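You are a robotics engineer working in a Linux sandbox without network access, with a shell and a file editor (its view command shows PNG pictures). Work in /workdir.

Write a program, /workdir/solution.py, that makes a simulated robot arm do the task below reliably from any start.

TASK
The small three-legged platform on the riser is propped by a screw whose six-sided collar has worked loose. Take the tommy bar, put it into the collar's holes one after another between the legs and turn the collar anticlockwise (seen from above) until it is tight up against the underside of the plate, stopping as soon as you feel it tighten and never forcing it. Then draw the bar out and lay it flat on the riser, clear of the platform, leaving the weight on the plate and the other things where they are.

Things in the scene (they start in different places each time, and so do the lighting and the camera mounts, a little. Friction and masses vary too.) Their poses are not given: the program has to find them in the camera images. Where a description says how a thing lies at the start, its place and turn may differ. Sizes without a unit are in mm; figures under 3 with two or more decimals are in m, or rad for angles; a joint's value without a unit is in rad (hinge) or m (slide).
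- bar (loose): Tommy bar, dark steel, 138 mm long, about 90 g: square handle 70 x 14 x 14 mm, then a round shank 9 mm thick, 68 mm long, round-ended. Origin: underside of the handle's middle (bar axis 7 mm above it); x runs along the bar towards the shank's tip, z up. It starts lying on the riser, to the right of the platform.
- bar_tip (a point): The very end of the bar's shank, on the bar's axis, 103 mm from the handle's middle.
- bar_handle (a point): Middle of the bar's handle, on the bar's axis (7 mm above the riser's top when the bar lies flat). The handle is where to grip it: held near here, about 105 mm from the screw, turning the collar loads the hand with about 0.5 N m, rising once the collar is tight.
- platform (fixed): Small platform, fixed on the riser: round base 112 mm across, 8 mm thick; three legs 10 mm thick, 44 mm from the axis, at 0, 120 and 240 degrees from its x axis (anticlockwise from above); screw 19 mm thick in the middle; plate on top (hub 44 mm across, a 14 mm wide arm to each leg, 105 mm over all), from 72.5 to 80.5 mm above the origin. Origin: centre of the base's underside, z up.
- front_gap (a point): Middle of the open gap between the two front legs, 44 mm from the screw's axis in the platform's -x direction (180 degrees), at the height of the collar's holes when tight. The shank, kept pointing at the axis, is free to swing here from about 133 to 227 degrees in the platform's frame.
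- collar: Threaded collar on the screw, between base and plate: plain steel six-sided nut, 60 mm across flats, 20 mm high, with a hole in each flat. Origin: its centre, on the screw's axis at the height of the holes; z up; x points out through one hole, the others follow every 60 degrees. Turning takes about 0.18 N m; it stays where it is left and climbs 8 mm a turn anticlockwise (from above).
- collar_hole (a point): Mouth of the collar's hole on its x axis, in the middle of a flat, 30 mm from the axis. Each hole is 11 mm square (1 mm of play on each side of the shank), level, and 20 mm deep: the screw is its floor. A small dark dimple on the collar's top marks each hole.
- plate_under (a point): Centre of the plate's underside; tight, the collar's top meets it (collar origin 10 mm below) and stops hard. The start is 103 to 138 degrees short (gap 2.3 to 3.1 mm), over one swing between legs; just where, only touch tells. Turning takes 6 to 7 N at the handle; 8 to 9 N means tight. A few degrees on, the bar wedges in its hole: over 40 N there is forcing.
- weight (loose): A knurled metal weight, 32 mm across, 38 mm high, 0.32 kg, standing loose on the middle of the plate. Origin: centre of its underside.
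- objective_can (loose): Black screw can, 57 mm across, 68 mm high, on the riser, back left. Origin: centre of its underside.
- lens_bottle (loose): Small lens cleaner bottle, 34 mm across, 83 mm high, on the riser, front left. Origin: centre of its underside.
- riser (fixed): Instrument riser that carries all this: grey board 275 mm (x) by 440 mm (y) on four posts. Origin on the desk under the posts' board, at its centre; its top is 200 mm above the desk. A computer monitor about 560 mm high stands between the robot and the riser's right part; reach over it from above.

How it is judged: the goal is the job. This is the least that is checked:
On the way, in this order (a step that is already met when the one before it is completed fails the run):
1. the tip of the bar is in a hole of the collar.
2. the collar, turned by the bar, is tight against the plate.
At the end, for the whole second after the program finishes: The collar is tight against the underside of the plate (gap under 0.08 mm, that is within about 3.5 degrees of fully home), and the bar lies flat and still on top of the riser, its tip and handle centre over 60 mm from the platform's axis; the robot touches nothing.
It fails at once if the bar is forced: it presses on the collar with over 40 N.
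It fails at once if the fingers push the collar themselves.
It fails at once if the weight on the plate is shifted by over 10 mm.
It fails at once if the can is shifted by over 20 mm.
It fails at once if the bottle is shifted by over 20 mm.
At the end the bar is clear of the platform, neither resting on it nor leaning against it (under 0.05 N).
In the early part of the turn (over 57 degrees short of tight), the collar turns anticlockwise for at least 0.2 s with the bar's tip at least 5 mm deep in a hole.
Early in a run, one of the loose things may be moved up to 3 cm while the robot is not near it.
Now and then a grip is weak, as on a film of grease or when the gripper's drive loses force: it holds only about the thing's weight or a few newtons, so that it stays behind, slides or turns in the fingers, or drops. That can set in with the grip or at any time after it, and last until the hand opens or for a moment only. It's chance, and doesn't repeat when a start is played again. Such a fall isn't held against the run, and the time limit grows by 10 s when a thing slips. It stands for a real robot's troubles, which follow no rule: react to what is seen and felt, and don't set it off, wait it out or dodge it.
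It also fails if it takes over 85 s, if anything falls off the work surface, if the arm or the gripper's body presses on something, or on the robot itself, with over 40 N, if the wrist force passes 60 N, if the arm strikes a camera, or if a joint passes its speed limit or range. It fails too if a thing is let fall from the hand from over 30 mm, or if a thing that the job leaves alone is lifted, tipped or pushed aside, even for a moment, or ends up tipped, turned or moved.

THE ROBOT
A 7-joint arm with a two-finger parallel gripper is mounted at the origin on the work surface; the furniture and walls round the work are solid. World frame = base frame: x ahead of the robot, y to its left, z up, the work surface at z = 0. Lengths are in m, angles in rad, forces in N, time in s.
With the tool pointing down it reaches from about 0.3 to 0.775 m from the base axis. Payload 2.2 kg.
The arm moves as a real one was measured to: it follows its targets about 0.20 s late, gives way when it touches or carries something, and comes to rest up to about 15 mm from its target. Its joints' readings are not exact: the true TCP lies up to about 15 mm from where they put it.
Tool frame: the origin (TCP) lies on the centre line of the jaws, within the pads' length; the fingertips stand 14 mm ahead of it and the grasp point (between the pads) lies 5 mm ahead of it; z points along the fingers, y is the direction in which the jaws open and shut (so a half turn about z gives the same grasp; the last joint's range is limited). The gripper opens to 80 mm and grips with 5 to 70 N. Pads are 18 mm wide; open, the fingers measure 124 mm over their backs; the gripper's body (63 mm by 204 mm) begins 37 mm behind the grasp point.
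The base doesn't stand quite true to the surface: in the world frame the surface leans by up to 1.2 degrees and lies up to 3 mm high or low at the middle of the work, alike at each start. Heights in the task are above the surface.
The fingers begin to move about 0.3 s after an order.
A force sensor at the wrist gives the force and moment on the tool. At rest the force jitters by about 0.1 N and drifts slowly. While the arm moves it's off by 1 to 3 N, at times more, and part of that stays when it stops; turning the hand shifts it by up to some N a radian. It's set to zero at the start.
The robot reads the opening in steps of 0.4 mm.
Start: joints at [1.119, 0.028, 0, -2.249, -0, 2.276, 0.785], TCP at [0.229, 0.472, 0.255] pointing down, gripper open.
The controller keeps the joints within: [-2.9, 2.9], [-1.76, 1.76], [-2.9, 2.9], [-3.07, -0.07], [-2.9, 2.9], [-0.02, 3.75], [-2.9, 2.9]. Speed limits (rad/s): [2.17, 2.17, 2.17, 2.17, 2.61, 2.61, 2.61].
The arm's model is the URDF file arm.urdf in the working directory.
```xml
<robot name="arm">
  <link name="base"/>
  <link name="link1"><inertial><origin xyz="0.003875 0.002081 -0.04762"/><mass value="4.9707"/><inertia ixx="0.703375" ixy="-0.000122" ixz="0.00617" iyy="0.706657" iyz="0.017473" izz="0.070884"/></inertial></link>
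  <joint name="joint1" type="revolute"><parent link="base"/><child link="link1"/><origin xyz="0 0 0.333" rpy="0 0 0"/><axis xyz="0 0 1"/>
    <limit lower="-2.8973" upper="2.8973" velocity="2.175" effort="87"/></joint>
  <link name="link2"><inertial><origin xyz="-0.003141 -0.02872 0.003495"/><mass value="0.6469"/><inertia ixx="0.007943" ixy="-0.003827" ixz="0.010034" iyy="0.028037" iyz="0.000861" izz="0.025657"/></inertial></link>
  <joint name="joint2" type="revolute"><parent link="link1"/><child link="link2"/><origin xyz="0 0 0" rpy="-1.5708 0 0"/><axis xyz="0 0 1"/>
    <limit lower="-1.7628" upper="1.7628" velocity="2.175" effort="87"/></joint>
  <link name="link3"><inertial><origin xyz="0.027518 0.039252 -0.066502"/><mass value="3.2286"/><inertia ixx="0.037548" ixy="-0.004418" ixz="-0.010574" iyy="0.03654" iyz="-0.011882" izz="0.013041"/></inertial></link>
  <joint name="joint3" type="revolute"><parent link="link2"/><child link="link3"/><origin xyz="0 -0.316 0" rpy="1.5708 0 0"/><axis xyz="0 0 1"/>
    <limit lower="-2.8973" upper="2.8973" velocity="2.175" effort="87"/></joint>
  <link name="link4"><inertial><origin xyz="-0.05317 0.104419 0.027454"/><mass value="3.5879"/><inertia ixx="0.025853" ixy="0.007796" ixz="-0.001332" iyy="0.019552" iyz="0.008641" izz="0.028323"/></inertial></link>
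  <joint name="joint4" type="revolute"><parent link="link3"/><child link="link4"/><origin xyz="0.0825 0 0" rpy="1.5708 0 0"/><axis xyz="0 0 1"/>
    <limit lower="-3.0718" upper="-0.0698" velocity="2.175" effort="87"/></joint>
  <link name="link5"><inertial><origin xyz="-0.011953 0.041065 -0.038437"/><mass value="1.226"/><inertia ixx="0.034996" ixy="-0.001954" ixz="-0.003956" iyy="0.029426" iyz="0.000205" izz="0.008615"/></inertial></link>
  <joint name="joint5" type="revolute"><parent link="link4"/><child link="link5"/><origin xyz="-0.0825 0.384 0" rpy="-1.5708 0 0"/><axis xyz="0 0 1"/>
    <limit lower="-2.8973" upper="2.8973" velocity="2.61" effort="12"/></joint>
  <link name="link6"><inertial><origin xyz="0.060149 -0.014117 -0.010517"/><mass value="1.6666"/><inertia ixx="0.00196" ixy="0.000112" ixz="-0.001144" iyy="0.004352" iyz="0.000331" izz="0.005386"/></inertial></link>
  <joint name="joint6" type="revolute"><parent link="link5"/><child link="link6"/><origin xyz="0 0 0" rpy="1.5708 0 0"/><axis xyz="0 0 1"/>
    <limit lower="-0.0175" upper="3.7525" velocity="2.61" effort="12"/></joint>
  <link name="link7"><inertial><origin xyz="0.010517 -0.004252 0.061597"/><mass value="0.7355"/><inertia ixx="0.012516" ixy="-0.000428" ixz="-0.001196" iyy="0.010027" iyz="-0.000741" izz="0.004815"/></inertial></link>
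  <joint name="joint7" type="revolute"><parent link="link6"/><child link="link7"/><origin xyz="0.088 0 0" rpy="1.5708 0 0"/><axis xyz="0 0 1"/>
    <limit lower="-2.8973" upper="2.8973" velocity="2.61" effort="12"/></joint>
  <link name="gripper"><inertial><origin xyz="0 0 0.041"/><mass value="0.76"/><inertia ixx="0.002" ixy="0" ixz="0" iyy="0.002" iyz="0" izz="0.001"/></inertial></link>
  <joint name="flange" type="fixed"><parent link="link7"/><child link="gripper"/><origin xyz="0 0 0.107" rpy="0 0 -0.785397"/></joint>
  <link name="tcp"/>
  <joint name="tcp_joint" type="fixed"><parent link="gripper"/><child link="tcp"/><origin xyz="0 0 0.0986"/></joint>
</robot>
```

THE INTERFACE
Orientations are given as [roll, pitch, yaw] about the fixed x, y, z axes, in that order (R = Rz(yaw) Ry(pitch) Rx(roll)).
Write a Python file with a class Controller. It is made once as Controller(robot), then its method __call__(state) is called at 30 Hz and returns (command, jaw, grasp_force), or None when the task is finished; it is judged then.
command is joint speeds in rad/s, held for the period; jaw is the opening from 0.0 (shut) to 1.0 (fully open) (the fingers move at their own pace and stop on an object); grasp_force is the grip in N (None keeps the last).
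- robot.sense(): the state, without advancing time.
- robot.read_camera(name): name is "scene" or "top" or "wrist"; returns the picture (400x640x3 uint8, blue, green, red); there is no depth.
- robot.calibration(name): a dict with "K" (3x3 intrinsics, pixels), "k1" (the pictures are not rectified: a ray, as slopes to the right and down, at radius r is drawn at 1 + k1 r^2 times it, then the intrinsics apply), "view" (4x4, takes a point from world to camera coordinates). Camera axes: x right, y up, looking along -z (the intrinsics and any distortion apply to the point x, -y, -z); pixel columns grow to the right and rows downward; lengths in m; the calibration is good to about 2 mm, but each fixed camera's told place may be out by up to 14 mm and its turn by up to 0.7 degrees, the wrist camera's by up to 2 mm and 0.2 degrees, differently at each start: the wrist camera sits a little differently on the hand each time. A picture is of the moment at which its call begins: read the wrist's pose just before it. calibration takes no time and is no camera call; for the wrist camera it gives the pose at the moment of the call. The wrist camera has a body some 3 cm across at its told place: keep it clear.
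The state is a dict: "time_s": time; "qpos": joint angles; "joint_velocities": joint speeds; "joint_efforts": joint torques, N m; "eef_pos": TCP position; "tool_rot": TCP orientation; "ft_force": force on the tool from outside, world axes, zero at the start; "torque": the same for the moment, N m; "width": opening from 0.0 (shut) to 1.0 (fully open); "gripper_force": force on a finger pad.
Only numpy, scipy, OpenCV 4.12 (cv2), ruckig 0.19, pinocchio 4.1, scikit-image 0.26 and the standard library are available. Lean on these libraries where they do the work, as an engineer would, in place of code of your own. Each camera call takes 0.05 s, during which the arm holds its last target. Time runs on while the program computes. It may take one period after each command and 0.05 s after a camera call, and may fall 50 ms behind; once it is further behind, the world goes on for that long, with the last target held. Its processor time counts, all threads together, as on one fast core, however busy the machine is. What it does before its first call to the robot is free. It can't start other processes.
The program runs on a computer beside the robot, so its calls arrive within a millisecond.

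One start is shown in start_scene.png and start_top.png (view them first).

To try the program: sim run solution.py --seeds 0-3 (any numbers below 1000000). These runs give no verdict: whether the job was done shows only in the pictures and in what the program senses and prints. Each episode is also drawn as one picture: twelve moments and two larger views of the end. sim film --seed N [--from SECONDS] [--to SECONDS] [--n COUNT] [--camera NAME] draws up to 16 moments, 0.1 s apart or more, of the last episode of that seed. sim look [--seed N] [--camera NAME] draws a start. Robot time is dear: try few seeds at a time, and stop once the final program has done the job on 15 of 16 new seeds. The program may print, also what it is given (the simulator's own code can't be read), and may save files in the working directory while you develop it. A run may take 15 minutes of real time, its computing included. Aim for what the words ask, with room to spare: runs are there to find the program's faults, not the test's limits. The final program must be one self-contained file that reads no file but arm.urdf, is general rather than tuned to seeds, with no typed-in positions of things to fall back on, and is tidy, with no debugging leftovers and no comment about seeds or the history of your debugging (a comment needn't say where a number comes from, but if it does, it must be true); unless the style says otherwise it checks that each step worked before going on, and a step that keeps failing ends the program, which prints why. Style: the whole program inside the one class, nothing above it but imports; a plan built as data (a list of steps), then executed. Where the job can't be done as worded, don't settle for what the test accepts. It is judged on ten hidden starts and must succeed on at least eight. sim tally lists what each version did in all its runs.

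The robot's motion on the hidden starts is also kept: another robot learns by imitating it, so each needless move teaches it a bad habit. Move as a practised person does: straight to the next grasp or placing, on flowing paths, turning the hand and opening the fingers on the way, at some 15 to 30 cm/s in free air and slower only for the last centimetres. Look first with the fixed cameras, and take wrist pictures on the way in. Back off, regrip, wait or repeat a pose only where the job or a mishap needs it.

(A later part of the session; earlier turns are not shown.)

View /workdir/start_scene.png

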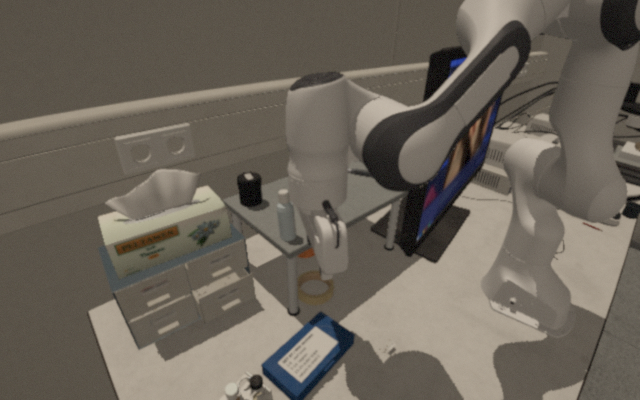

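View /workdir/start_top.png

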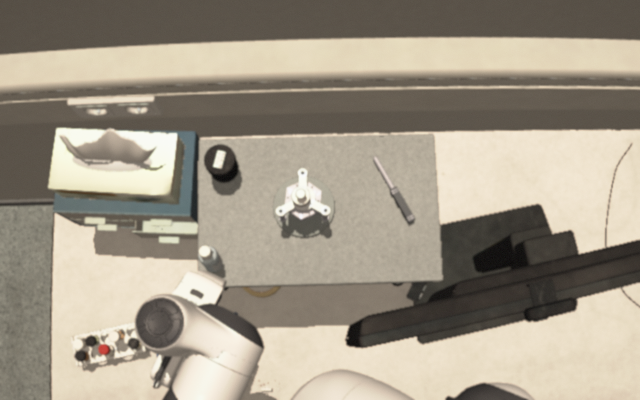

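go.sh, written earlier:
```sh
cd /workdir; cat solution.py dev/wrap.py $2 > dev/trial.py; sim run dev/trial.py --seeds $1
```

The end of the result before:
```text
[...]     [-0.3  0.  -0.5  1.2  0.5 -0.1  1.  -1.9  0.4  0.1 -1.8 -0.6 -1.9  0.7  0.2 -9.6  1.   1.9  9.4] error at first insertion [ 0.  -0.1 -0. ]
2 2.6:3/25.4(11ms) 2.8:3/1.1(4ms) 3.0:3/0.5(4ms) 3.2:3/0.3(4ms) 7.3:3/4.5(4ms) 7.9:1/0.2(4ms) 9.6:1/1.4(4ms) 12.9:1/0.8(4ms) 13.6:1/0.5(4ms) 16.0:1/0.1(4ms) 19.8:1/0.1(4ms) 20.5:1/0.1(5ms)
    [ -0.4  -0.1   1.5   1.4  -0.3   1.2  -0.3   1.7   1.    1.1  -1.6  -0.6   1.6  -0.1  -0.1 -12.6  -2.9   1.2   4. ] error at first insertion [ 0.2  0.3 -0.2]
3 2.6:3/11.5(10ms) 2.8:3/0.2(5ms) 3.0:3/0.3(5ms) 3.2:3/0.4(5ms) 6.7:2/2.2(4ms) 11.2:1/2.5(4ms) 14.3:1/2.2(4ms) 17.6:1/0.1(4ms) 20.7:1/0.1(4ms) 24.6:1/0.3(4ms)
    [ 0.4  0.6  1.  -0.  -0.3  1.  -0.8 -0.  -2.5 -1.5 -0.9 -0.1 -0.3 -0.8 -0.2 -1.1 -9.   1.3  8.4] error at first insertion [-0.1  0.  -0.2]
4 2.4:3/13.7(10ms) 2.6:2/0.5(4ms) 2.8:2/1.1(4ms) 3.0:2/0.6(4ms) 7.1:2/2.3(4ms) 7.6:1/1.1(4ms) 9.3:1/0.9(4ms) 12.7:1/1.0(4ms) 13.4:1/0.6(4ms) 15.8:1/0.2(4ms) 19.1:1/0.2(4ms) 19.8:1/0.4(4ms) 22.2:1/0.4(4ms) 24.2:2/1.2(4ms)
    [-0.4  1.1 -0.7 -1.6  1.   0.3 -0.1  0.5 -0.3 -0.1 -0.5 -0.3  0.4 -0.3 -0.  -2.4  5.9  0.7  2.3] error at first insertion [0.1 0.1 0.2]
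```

```bash
cd /workdir && cat > dev/e2.py <<'E'
from dev.ed import Ed
e=Ed()
e.between("    def _regrip(self):","    def _search",'''    def _reach_hanging(self):
        """Sets the open hand astride the handle of the bar that hangs in the hole."""
        self.touching = False
        end = self._move(0.7, **self._hanging(self.TIP_HOME), hold=self._hold_at(self.GRIP_AHEAD))
        yield from self._until(end + 0.1)
        view = yield from self._look()
        if self._find_stripes(view, self._pose(self.goal) * self._held(self.goal["hold"]), 1, 0.02, 0.008) is None:
            self.hole = None
            raise self.Slip("the bar does not hang in the hole")
        self.zero = self.load - [0, 0, self.BAR_WEIGHT, 0, 0, 0]

    def _level_bar(self):
        self.touching = True
        yield from self._until(self._move(0.7, **self._at_hole(self.hole, self.TIP_IN), **self._latest()))

''')
e.rep('''            if self.now > ordered + 1.3:
                raise self.Slip("the fingers do not grip the handle firmly")
''','''            if self.now > ordered + 1.3:
                raise self.Slip("the fingers do not grip the handle firmly")
''')
e.rep('raise self.Slip("the handle is not between the fingers")','raise self.Mishap("the handle is not between the fingers")')
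e.rep('''            "weak on the riser": [self._let_go, self._grip, *left],
            "slipped in the hole": [self._hang_up, self._let_go, self._regrip, self._turn, self._withdraw, *rest],
''','''            "weak at once": [self._let_go, self._grip, *left],
            "slipped in the hole": [self._hang_up, self._let_go, self._reach_hanging, self._grip, self._level_bar,
                                    self._turn, self._withdraw, *rest],
''')
e.rep('"lost": [self._search]','"lost": [self._let_go, self._search]')
e.between("        if self.hole is not None and not isinstance","    def _execute",'''        slip, holding = isinstance(mishap, self.Slip), self.opening == 0 and 0.011 < self.width < 0.022
        if step == self._grip:
            return "weak at once" if slip and holding else "lost"
        if self.hole is not None:
            return "slipped in the hole" if slip else "missed"
        return "slipped in the hand" if holding else "lost"

''')
e.rep('''                self._brake()
                plan = self._plan(self._next_start''','''                self._brake()
                if isinstance(mishap, self.Slip):
                    self.grip_width = None
                plan = self._plan(self._next_start''')
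e.rep('''        self.opening, ordered = 0.032, self.now
''','''        self.opening, self.grip_width, ordered = max(self.opening, 0.032), None, self.now
''')
e.rep('''        options = itertools.product(holds, (0, -0.008, 0.008, -0.015, 0.015, -0.021), np.radians([0, 8, -8, 16]))
        options = [(cost + abs(aside) + 0.07 * abs(askew), hold, aside, askew) for (cost, hold), aside, askew in options]
''','''        options = [(cost + abs(aside) + 0.07 * abs(askew), hold, aside, askew) for cost, hold in holds
                   for aside in (0, -0.008, 0.008, -0.015, 0.015, -0.021) for askew in np.radians([0, 8, -8, 16])]
''')
e.rep('''Looks for the bar from above where the hand is, then where the top camera sees it, then at its first place.''','''Looks for the bar under the hand, then where the top camera sees it, then at its first place.''')
e.rep("self._mouth(self)" if 0 else "        self.lean, self.hole, self.turned, self.efforts, self.misses, self.tight = 0.0, None, 0.0, [], 0, False","        self.lean, self.hole, self.misses = 0.0, None, 0\n        self.turned, self.efforts, self.tight = 0.0, [], False")
e.save()
e=Ed('dev/a11.py');e.rep("c.wrist_mount=pin.SE3(wm)","c.wrist_mount=pin.SE3(wm[0]);c.top_axis=wm[1]");e.save()
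e=Ed('dev/fake.py');e.rep("s.sightings+=1","s.sightings.append(0)");e.rep("def _see_bar(s,v)","def _see_bar(s,v,n=None)");e.rep("c.error","o[0]");e.rep("c.dbg_room,","");e.save()
E
python -m dev.e2; awk 'length>120{print FNR": "length}' solution.py; python -m dev.fake 0
```

```text
870: 121
Traceback (most recent call last):
  File "/workdir/dev/fake.py", line 36, in <module>
    o=c(r.sense())
  File "/workdir/solution.py", line 91, in __call__
    return next(self.script, None)
  File "/workdir/solution.py", line 1072, in _execute
    yield from step()
  File "/workdir/solution.py", line 679, in _set_out
    yield from self._watch_platform()
  File "/workdir/solution.py", line 364, in _watch_platform
    view = yield from self._look()
           ^^^^^^^^^^^^^^^^^^^^^^^
  File "/workdir/solution.py", line 292, in _look
    self.seen_at = self.state["qpos"] - self.PICTURE_AGE * self.state["joint_velocities"]
                                                           ~~~~~~~~~~^^^^^^^^^^^^^^^^^^^^
KeyError: 'joint_velocities'
```

```bash
cd /workdir && sed -i 's/qpos=s.a.q.copy(),/qpos=s.a.q.copy(),joint_velocities=s.a.v.copy(),/' dev/fake.py && python -m dev.fake 0 && sh dev/go.sh 11-12
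```

```text
Done: the collar is tight after 179 degrees and the bar is laid down.
0.4188790204786391 -0.7091913008656604 0.5474457605702568 (array([-0.0553, -0.1724,  0.007 ]), np.float64(0.2617993877991496))
seed 11: ran (29.15 s)
  peaks (forces smoothed over 0.04 s; joint_speed as a share of its limit): {'wrist_N': 11.1, 'joint_speed': 0.67}
  printed:
       see_bar 3.4 True [ -34.8 -135.6   10.1] 33.3 room 31
       see_bar 4.2 True [ -34.5 -134.3    8.1] 32.2 room 32
       see_bar 27.8 True [ -33.  -135.     9.6] 37.9 room 24
    Done: the collar is tight after 106 degrees and the bar is laid down.
    0.0_survey(0) 0.1_set_out(0) 3.4_reach(0) 5.2_grip(0) 5.5_carry(0) 7.8_insert(0) 8.9_turn(-1) 11.1_withdraw(27) 11.7_change_hole(27) 13.0_insert(27) 14.2_turn(27) 17.4_withdraw(86) 18.1_change_hole(86) 19.4_insert(86) 20.6_turn(85) 23.2_withdraw(106) 23.9_lay_down(106) 27.8_check_end(106) 27.8_check_end(106)
    shifts 6.0:-0.00,0.01 6.7:-0.00,0.01 7.3:-0.03,-0.28 8.9:-0.04,0.02 11.1:-0.09,0.17 11.7:-0.03,0.05 14.2:-0.04,-0.24 17.4:-0.05,0.14 18.1:-0.03,0.08 20.6:-0.04,-0.26 23.2:-0.04,0.08 23.9:-0.04,0.08
    collar 6.5-0.7/1 30.2+3.1/2 -26.7-0.2/3 30.2+1.9/2 -27.9-0.1/3 -6.9-0.6/1
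    hold [89.5 -0.3  9.9 -0.1  0. ] cal [ 0.1  0.6  3.8 -1.9  0.8  2.9  2.1 -6.   6.9  1.3 -2.1 -0.7 -2.1 -1.7  0.5 15.6 -1.2 -0.7 -0.9] [443.4 276.2 199.3]
    innov 2.3:3/30.8 2.5:3/0.5 2.8:3/3.8 3.0:3/1.4 3.2:3/1.6 6.7:2/5.5 7.3:1/4.4 8.9:1/1.6 11.1:1/1.6 11.7:1/1.0 14.2:1/2.4 17.4:1/0.3 18.1:1/0.9 20.6:1/0.0 23.2:2/0.9
    swing [ 24.  -50.3  33.7] loose {'can': array([ 60., 138.]), 'bottle': array([-94., 169.])} monitor [218.1 192.9] [  9.1 -99.6]
    saved 6
seed 12: ran (30.97 s)
  peaks (forces smoothed over 0.04 s; joint_speed as a share of its limit): {'wrist_N': 9.97, 'joint_speed': 0.68}
  printed:
       see_bar 3.4 True [ -28.2 -108.4    7.6] 24.7 room 24
       see_bar 4.1 True [ -28.  -109.1    7.8] 24.6 room 25
       see_bar 29.6 True [ -20.9 -123.9    7.3] 42.3 room 15
    Done: the collar is tight after 129 degrees and the bar is laid down.
    0.0_survey(0) 0.1_set_out(0) 3.4_reach(0) 5.1_grip(0) 5.7_carry(0) 8.1_insert(0) 9.2_turn(0) 11.5_withdraw(31) 12.2_change_hole(31) 13.5_insert(31) 14.6_turn(32) 18.1_withdraw(90) 18.7_change_hole(90) 20.0_insert(90) 21.2_turn(91) 25.1_withdraw(129) 25.7_lay_down(129) 29.6_check_end(129) 29.6_check_end(129)
    shifts 6.2:0.03,0.00 7.0:0.02,0.21 7.5:0.04,-0.50 9.2:0.02,0.25 11.5:-0.15,0.27 12.2:-0.01,0.10 14.6:0.04,-0.15 18.1:-0.12,0.23 18.7:-0.01,0.04 21.2:0.04,-0.21 25.1:-0.33,0.39 25.7:0.00,0.13
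    collar -1.6+0.0/0 32.4-3.1/1 -30.7+1.4/1 32.1-3.8/1 -31.7+1.3/1 14.8-7.5/1
    hold [101.7  -0.7  10.5  -0.6   0. ] cal [ 0.4  0.8  1.  -0.2 -0.3  0.9 -1.2 -0.4 -1.8 -1.5 -0.9 -0.1 -0.5 -0.4 -0.3 -1.  -9.1  1.3  8.6] [471.3 254.1 201.3]
    innov 2.5:3/11.1 2.7:3/0.1 3.0:3/1.0 3.2:3/0.3 7.0:2/2.5 11.5:1/2.5 14.6:1/1.8 18.1:1/0.1 21.2:1/0.1 25.1:1/0.1
    swing [ 35.  -46.3  35.7] loose {'can': array([ 58., 152.]), 'bottle': array([-107.,  165.])} monitor [216.8 189.5] [  8.8 -99.6]
    saved 5
seed 11 drawn, picture: /workdir/pics/film_9_11.png
seed 12 drawn, picture: /workdir/pics/film_9_12.png
2 run
```

```bash
cd /workdir && python -m dev.a18 - 6 && python -m dev.show 6
```

```text
run 6 [  -1.61    3.43   11.76   -0.34   34.33  -11.3     9.48    9.49    2.03    1.13   -1.73   -1.21    1.97   -1.35    0.17  444.46  280.61  199.53 -133.84   -7.63] 63.2
   0 2.3167 _set_out [0 1 2] [-0.22  0.67  0.02 -0.03  0.07  0.1 ] v 1.08 dt -7.4 +- 1.6
   1 2.5333 _set_out [0 1 2] [ 0.32  0.36 -0.11 -0.35 -0.19 -0.08] v 0.97 dt -9.7 +- 1.4
   2 2.7500 _set_out [0 1 2] [ 0.    0.12 -0.2  -0.29  0.45 -0.04] v 0.33 dt -10.7 +- 1.1
   3 2.9667 _set_out [0 1 2] [-0.74 -0.21  0.12 -0.26  0.72  0.11] v 0.34 dt -10.3 +- 1.0
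   4 3.1833 _set_out [0 1 2] [-0.46  0.1  -0.05 -0.25  0.58  0.11] v 0.27 dt -11.9 +- 1.0
   5 3.4333 _reach [1 2] [-0.11 -0.19  0.47  0.05] v 0.35 dt -10.5 +- 1.1
   6 4.2500 _reach [2] [0.14 0.08] v 0.35 dt -5.8 +- 1.3
   9 6.7167 _carry [1 2] [-0.2   0.11  0.17  0.3 ] v 1.48 dt -11.8 +- 1.1
   10 7.2667 _carry [2] [0.09 0.12] v 0.27 dt -5.4 +- 1.3
   11 8.9500 _insert [2] [0.24 0.01] v 0.02 dt -7.5 +- 2.8
   12 11.0667 _turn [2] [-0.12 -0.17] v 0.38 dt -5.9 +- 2.4
   13 11.7167 _withdraw [2] [0.04 0.04] v 0.16 dt -3.9 +- 1.2
   14 14.1667 _insert [1] [ 0.08 -0.07] v 0.02 dt -7.0 +- 2.8
   15 17.4500 _turn [2] [-0.09 -0.04] v 0.39 dt -6.3 +- 2.6
   16 18.1000 _withdraw [2] [0.16 0.06] v 0.16 dt -5.0 +- 1.2
   17 20.5500 _insert [1] [-0.   -0.02] v 0.01 dt -7.5 +- 2.8
   18 23.2000 _turn [1 2] [-0.13  0.05 -0.59 -0.06] v 0.36 dt -6.0 +- 2.0
```

```bash
cd /workdir && cat > dev/a22.py <<'E'
from dev.show import *
from solution import Controller
from scipy.optimize import least_squares
np.set_printoptions(precision=1,suppress=True,linewidth=200)
def get(n):
    log,pics,wm=load(n);c=Controller(None);c0=log[0]['cal'];c.wrist_mount=pin.SE3(wm[0] if isinstance(wm,tuple) else wm);c.top_axis=c0[15:18].copy();c.cal=c.prior=np.r_[c.ARM_ERRORS,np.zeros(6),c0[15:]];obs=[]
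    W=[p for p in pics if p['name']=='wrist'][:19]
    for p in W:
        p['v']=c.View(cv2.cvtColor(p['im'],6).astype(np.float32),p['c']['K'],p['c']['k1'],None)
        if p['step'] in('_pick_up','_reach','_grip','_check_end'): continue
        c.state=p['st'];c.seen_at=p['st']['qpos']-.002*p['st']['joint_velocities'];c._calibrate(p['v']._replace(from_work=c._wrist_from_work(c.seen_at,c.cal)))
    for i,p in enumerate(W):
        v=p['v']._replace(from_work=c._wrist_from_work(p['st']['qpos'],c.cal));h=c._leg_heads(c.cal);s,m=c._spots(v,h.mean(0),.06,.0005,.0053,.2)
        if not len(s): continue
        g=np.linalg.norm(h[:,None]-s,axis=2);L=np.nonzero(g.min(1)<.005)[0];N=g.argmin(1)[L]
        if len(L): obs.append((i,p,L,c._project(v,s[N])))
    return c,obs
for n in map(int,sys.argv[2:]):
  c,obs=get(n)
  for mode in sys.argv[1].split(','):
    sig=np.r_[c.SPREAD,.02,.02*('r' in mode),[.002*('b' in mode)]*7,[.003*('j' in mode)]*len(obs)];m0=np.r_[c.prior,np.zeros(9+len(obs))]
    def res(x):
        cal=m0+sig*x;out=[]
        for k,(i,p,L,px) in enumerate(obs):
            st=p['st'];o=[]
            for l,u in zip(L,px):
                q=st['qpos']+(cal[19]+cal[28+k]+cal[20]*(u[1]/400-.5))*st['joint_velocities']+cal[21:28]*np.tanh(st['joint_velocities']/.02)
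                o.append(c._project(p['v']._replace(from_work=c._wrist_from_work(q,cal)),c._leg_heads(cal)[l])-u)
            out.append(np.array(o))
        return out
    f=least_squares(lambda x:np.r_[x,(lambda r:r/(1+(r/2)**2)**.25)(np.vstack(res(x)).ravel()/.15)],np.zeros(len(sig)),max_nfev=15);d=sig*f.x*1e3
    print('run',n,mode,round(f.cost,1),d[:15],d[17].round(1),'t',d[19:][sig[19:]>0],'grey',obs[0][1]['v'].grey.mean().round())
    if 'v' in mode:
      for (i,p,L,px),r in zip(obs,res(f.x)): print('  ',i,'%.1f'%p['st']['time_s'],p['step'],L,r.ravel(),'v',p['st']['joint_velocities']*10)
E
python -m dev.a22 t,r,b,j 1 2 3 4 5 6;python -m dev.a22 v 6
```

```text
run 1 t 30.5 [-0.4 -0.2 -1.5  1.7  0.5 -1.6  0.7 -2.5  0.7  0.2 -1.9 -0.3 -1.7  2.1  0.2] 2.1 t [-0.2] grey 100.0
run 1 r 29.7 [-0.4 -0.2 -1.8  1.7  0.5 -1.6  0.7 -2.7  0.6  0.2 -1.9 -0.2 -1.8  2.1  0.2] 2.2 t [0. 1.] grey 100.0
run 1 b 28.9 [-0.4 -0.4 -1.7  2.   1.  -2.1  0.6 -4.1  0.6  0.1 -1.8 -0.6 -1.6  2.1  0.1] 2.4 t [-0.3 -0.1  0.1 -0.   0.  -0.   0.  -0.2] grey 100.0
run 1 j 25.2 [-0.4  0.3 -0.1  1.  -0.1  0.4  1.1 -1.6  0.4  0.3 -2.   0.1 -1.8  1.   0.3] 1.1 t [ 0.6  1.1 -0.8 -0.1 -0.2 -0.9 -0.5 -0.4  0.  -0.  -0.7 -0.   0.2 -0.2  0.2  3.1 -0.8] grey 100.0
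run 2 t 28.7 [-0.2 -0.1  0.9  0.7 -0.4 -0.6 -0.4  0.3 -1.3  0.8 -1.3 -1.2  1.8  0.1 -0.1] 1.7 t [-3.9] grey 101.0
run 2 r 28.6 [-0.2 -0.1  0.9  0.7 -0.4 -0.7 -0.4  0.3 -1.3  0.8 -1.3 -1.2  1.8  0.1 -0.1] 1.7 t [-3.9  0.2] grey 101.0
run 2 b 25.2 [-0.3  0.1 -0.5  0.6 -0.7 -2.5 -0.9  0.1 -1.   0.7 -1.2 -1.1  0.9  0.2 -0.2] 2.1 t [-3.9 -0.3  0.  -0.  -0.2  0.3  0.  -0.6] grey 101.0
run 2 j 21.2 [-0.2 -0.5  1.7  0.7 -0.1 -0.  -0.3  1.6 -1.4  0.9 -1.4 -1.1  1.6 -0.7 -0.1] 1.3 t [-3.2  1.3 -0.6  0.4  0.5 -0.4 -0.8 -1.1 -1.1 -0.5  0.7 -0.1  0.2  0.4  0.1  0.8] grey 101.0
run 3 t 14.9 [ 0.4  0.2  0.   0.4  0.3 -1.7 -0.8 -1.9 -3.8 -1.5 -0.9 -0.  -1.2 -0.5 -0.2] 1.5 t [-0.6] grey 119.0
run 3 r 12.6 [ 0.4  0.7  0.5  0.3  0.3 -2.6 -1.  -3.4 -3.9 -1.6 -0.9 -0.1 -1.5 -0.4 -0.2] 1.2 t [-0.9 -3.9] grey 119.0
run 3 b 7.4 [ 0.3  1.1  1.7  3.3  1.7  0.6  0.4 -1.2 -2.4 -1.3 -1.2  0.4 -0.6  0.4  0.1] 0.8 t [ 0.2  0.  -0.7  0.3 -0.5  0.2 -0.3 -0.5] grey 119.0
run 3 j 5.9 [ 0.4  0.8  0.8 -1.3 -0.5 -0.  -0.7  0.8 -4.1 -1.6 -0.9 -0.2 -1.1 -1.7 -0.2] 1.2 t [-1.2 -0.3 -0.4  1.3  1.1  0.9 -1.8  0.5 -0.5 -0.3 -0.7  0.1  0.1] grey 119.0
run 4 t 29.2 [-0.4  1.1 -2.7 -1.2  0.4  0.8 -0.4  0.3 -1.2 -0.2 -0.5 -0.7  1.5 -0.4 -0.1] 2.3 t [-3.8] grey 109.0
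run 4 r 27.8 [-0.4  0.2 -3.7 -1.7  0.4  0.6 -0.5  1.1 -4.  -0.2 -0.5 -0.4  1.3 -0.4 -0.1] 2.3 t [-3.  4.] grey 109.0
run 4 b 25.1 [-0.5  0.8 -2.2 -0.4  1.   1.8 -0.7 -0.8 -0.1 -0.1 -0.5 -0.4  2.5 -1.  -0.2] 1.8 t [-3.3 -0.   0.3  0.   0.  -0.4  0.  -0.4] grey 109.0
run 4 j 16.2 [-0.4  1.9 -0.4 -1.5  1.2 -0.2 -0.3 -1.3 -1.4 -0.1 -0.4 -1.1  0.4 -0.3 -0.1] 1.2 t [-2.3  1.2 -1.  -1.6 -0.6  0.5 -2.3 -2.9 -0.4 -0.4  2.3  1.4  0.   2.4  0.8  0.5] grey 109.0
run 5 t 27.3 [ 0.4  0.6 -2.6 -0.7  0.4  0.7 -0.4 -1.7 -1.3 -1.4 -1.1  0.4 -0.6 -1.4 -0.1] 2.6 t [0.2] grey 119.0
run 5 r 26.6 [ 0.4  0.8 -2.2 -0.8  0.4  0.  -0.6 -2.5 -1.5 -1.4 -1.   0.3 -0.8 -1.4 -0.2] 2.4 t [-0.1 -2.3] grey 119.0
run 5 b 15.6 [ 0.3 -0.9 -1.2  1.9  2.8 -0.5 -0.4 -0.2 -0.  -1.2 -1.  -0.5 -1.8 -1.  -0.1] 2.5 t [ 0.7 -0.4 -0.1  0.6 -0.2  0.2 -0.2 -1.4] grey 119.0
run 5 j 13.4 [ 0.4  1.1  0.2 -0.8 -0.3  1.3 -0.8 -0.3 -1.9 -1.5 -0.9  0.1 -0.6 -1.2 -0.2] 1.5 t [-0.3 -1.4 -1.3  0.3 -0.7 -0.6  4.2  0.4 -0.2  0.2 -0.6 -0.1 -0.3] grey 119.0
run 6 t 96.6 [ 0.2  0.2  0.3  2.8  5.3 -1.   0.4 -5.  12.   1.  -1.6 -1.7 -0.3 -3.1  0.1] 1.6 t [-9.7] grey 104.0
run 6 r 74.3 [ 0.2 -0.6  0.3  2.5  4.7  3.3  1.4 -1.7  8.9  1.2 -1.8 -1.5  3.  -4.2  0.3] 1.9 t [-7.7 10.1] grey 104.0
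run 6 b 80.6 [ 0.3  2.3  1.   1.   4.8  2.3  0.8 -6.8 11.9  1.1 -1.8 -1.3  0.3 -3.8  0.2] 1.2 t [-7.7 -0.5 -1.   0.2 -0.  -0.4 -0.4 -0.7] grey 104.0
run 6 j 67.4 [ 0.1  1.   6.3  6.2  4.8  0.4  0.7 -2.  10.   0.9 -1.6 -1.8  2.1 -1.3  0.2] -0.8 t [-8.2  1.1 -2.1 -3.4 -2.5 -3.8 -2.1  2.2 -3.7  1.9  0.1  1.8  4.   0.8  1.2  2.9  0.5  0.9] grey 104.0
run 6 v 96.6 [ 0.2  0.2  0.3  2.8  5.3 -1.   0.4 -5.  12.   1.  -1.6 -1.7 -0.3 -3.1  0.1] 1.6 t [-9.7] grey 104.0
   0 2.3 _set_out [0 1 2] [-0.   0.3 -0.  -0.2  0.2  0.2] v [ -8.6 -10.8  -4.3   1.1   6.3  -9.9  -3.3]
   1 2.5 _set_out [0 1 2] [ 0.   0.1 -0.2 -0.4 -0.2 -0. ] v [-2.7 -9.7  0.4 -0.   0.7 -0.9 -0.1]
   2 2.8 _set_out [0 1 2] [-0.3 -0.  -0.2 -0.2  0.5  0. ] v [-3.3 -1.7 -0.1 -1.6 -0.3  0.7 -2.3]
   3 3.0 _set_out [0 1 2] [-0.5 -0.2  0.3 -0.1  1.1  0.3] v [-3.   2.3 -0.7 -1.7 -1.5  0.5 -3.4]
   4 3.2 _set_out [0 1 2] [-0.4 -0.1 -0.3 -0.4  0.6  0.2] v [-0.7  1.   0.  -1.7 -1.7  1.1 -2.7]
   5 3.4 _reach [1 2] [-0.2 -0.1  0.8  0.3] v [-1.4  0.  -0.3 -1.8 -1.3  0.8 -3.5]
   6 4.2 _reach [2] [1.  0.1] v [ 2.  -0.1  3.5 -2.1  2.5  3.   1.5]
   9 6.7 _carry [1 2] [0.1 0.  1.3 0.2] v [ 7.1 -1.3  1.1  0.3 -4.8  2.  14.8]
   10 7.3 _carry [2] [-0.1  0.1] v [ 2.7 -0.1  1.8 -1.7  0.1  0.7  2.2]
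   11 8.9 _insert [2] [ 0.7 -0.1] v [-0.2  0.   0.   0.1  0.1  0.  -0. ]
   12 11.1 _turn [2] [-0.3 -0.3] v [-0.  -0.   0.   0.9 -0.6 -1.1  3.8]
   13 11.7 _withdraw [2] [0.1 0.9] v [ 1.4 -0.2 -0.3 -1.6 -0.4  0.  -0.1]
   14 14.2 _insert [1] [0.1 0. ] v [-0.2  0.   0.   0.1  0.  -0.  -0.1]
   15 17.4 _turn [2] [-0.2 -0.2] v [-0.1 -0.   0.   1.  -0.6 -1.   3.9]
   16 18.1 _withdraw [2] [0.1 0.6] v [ 1.6 -0.2 -0.3 -1.5 -0.4 -0.  -0. ]
   17 20.6 _insert [1] [0.  0.1] v [-0.1  0.   0.   0.1  0.   0.  -0.1]
   18 23.2 _turn [1 2] [-0.7 -0.2 -0.   0. ] v [-0.5  0.  -0.5  0.1  2.2 -1.   3.6]
```

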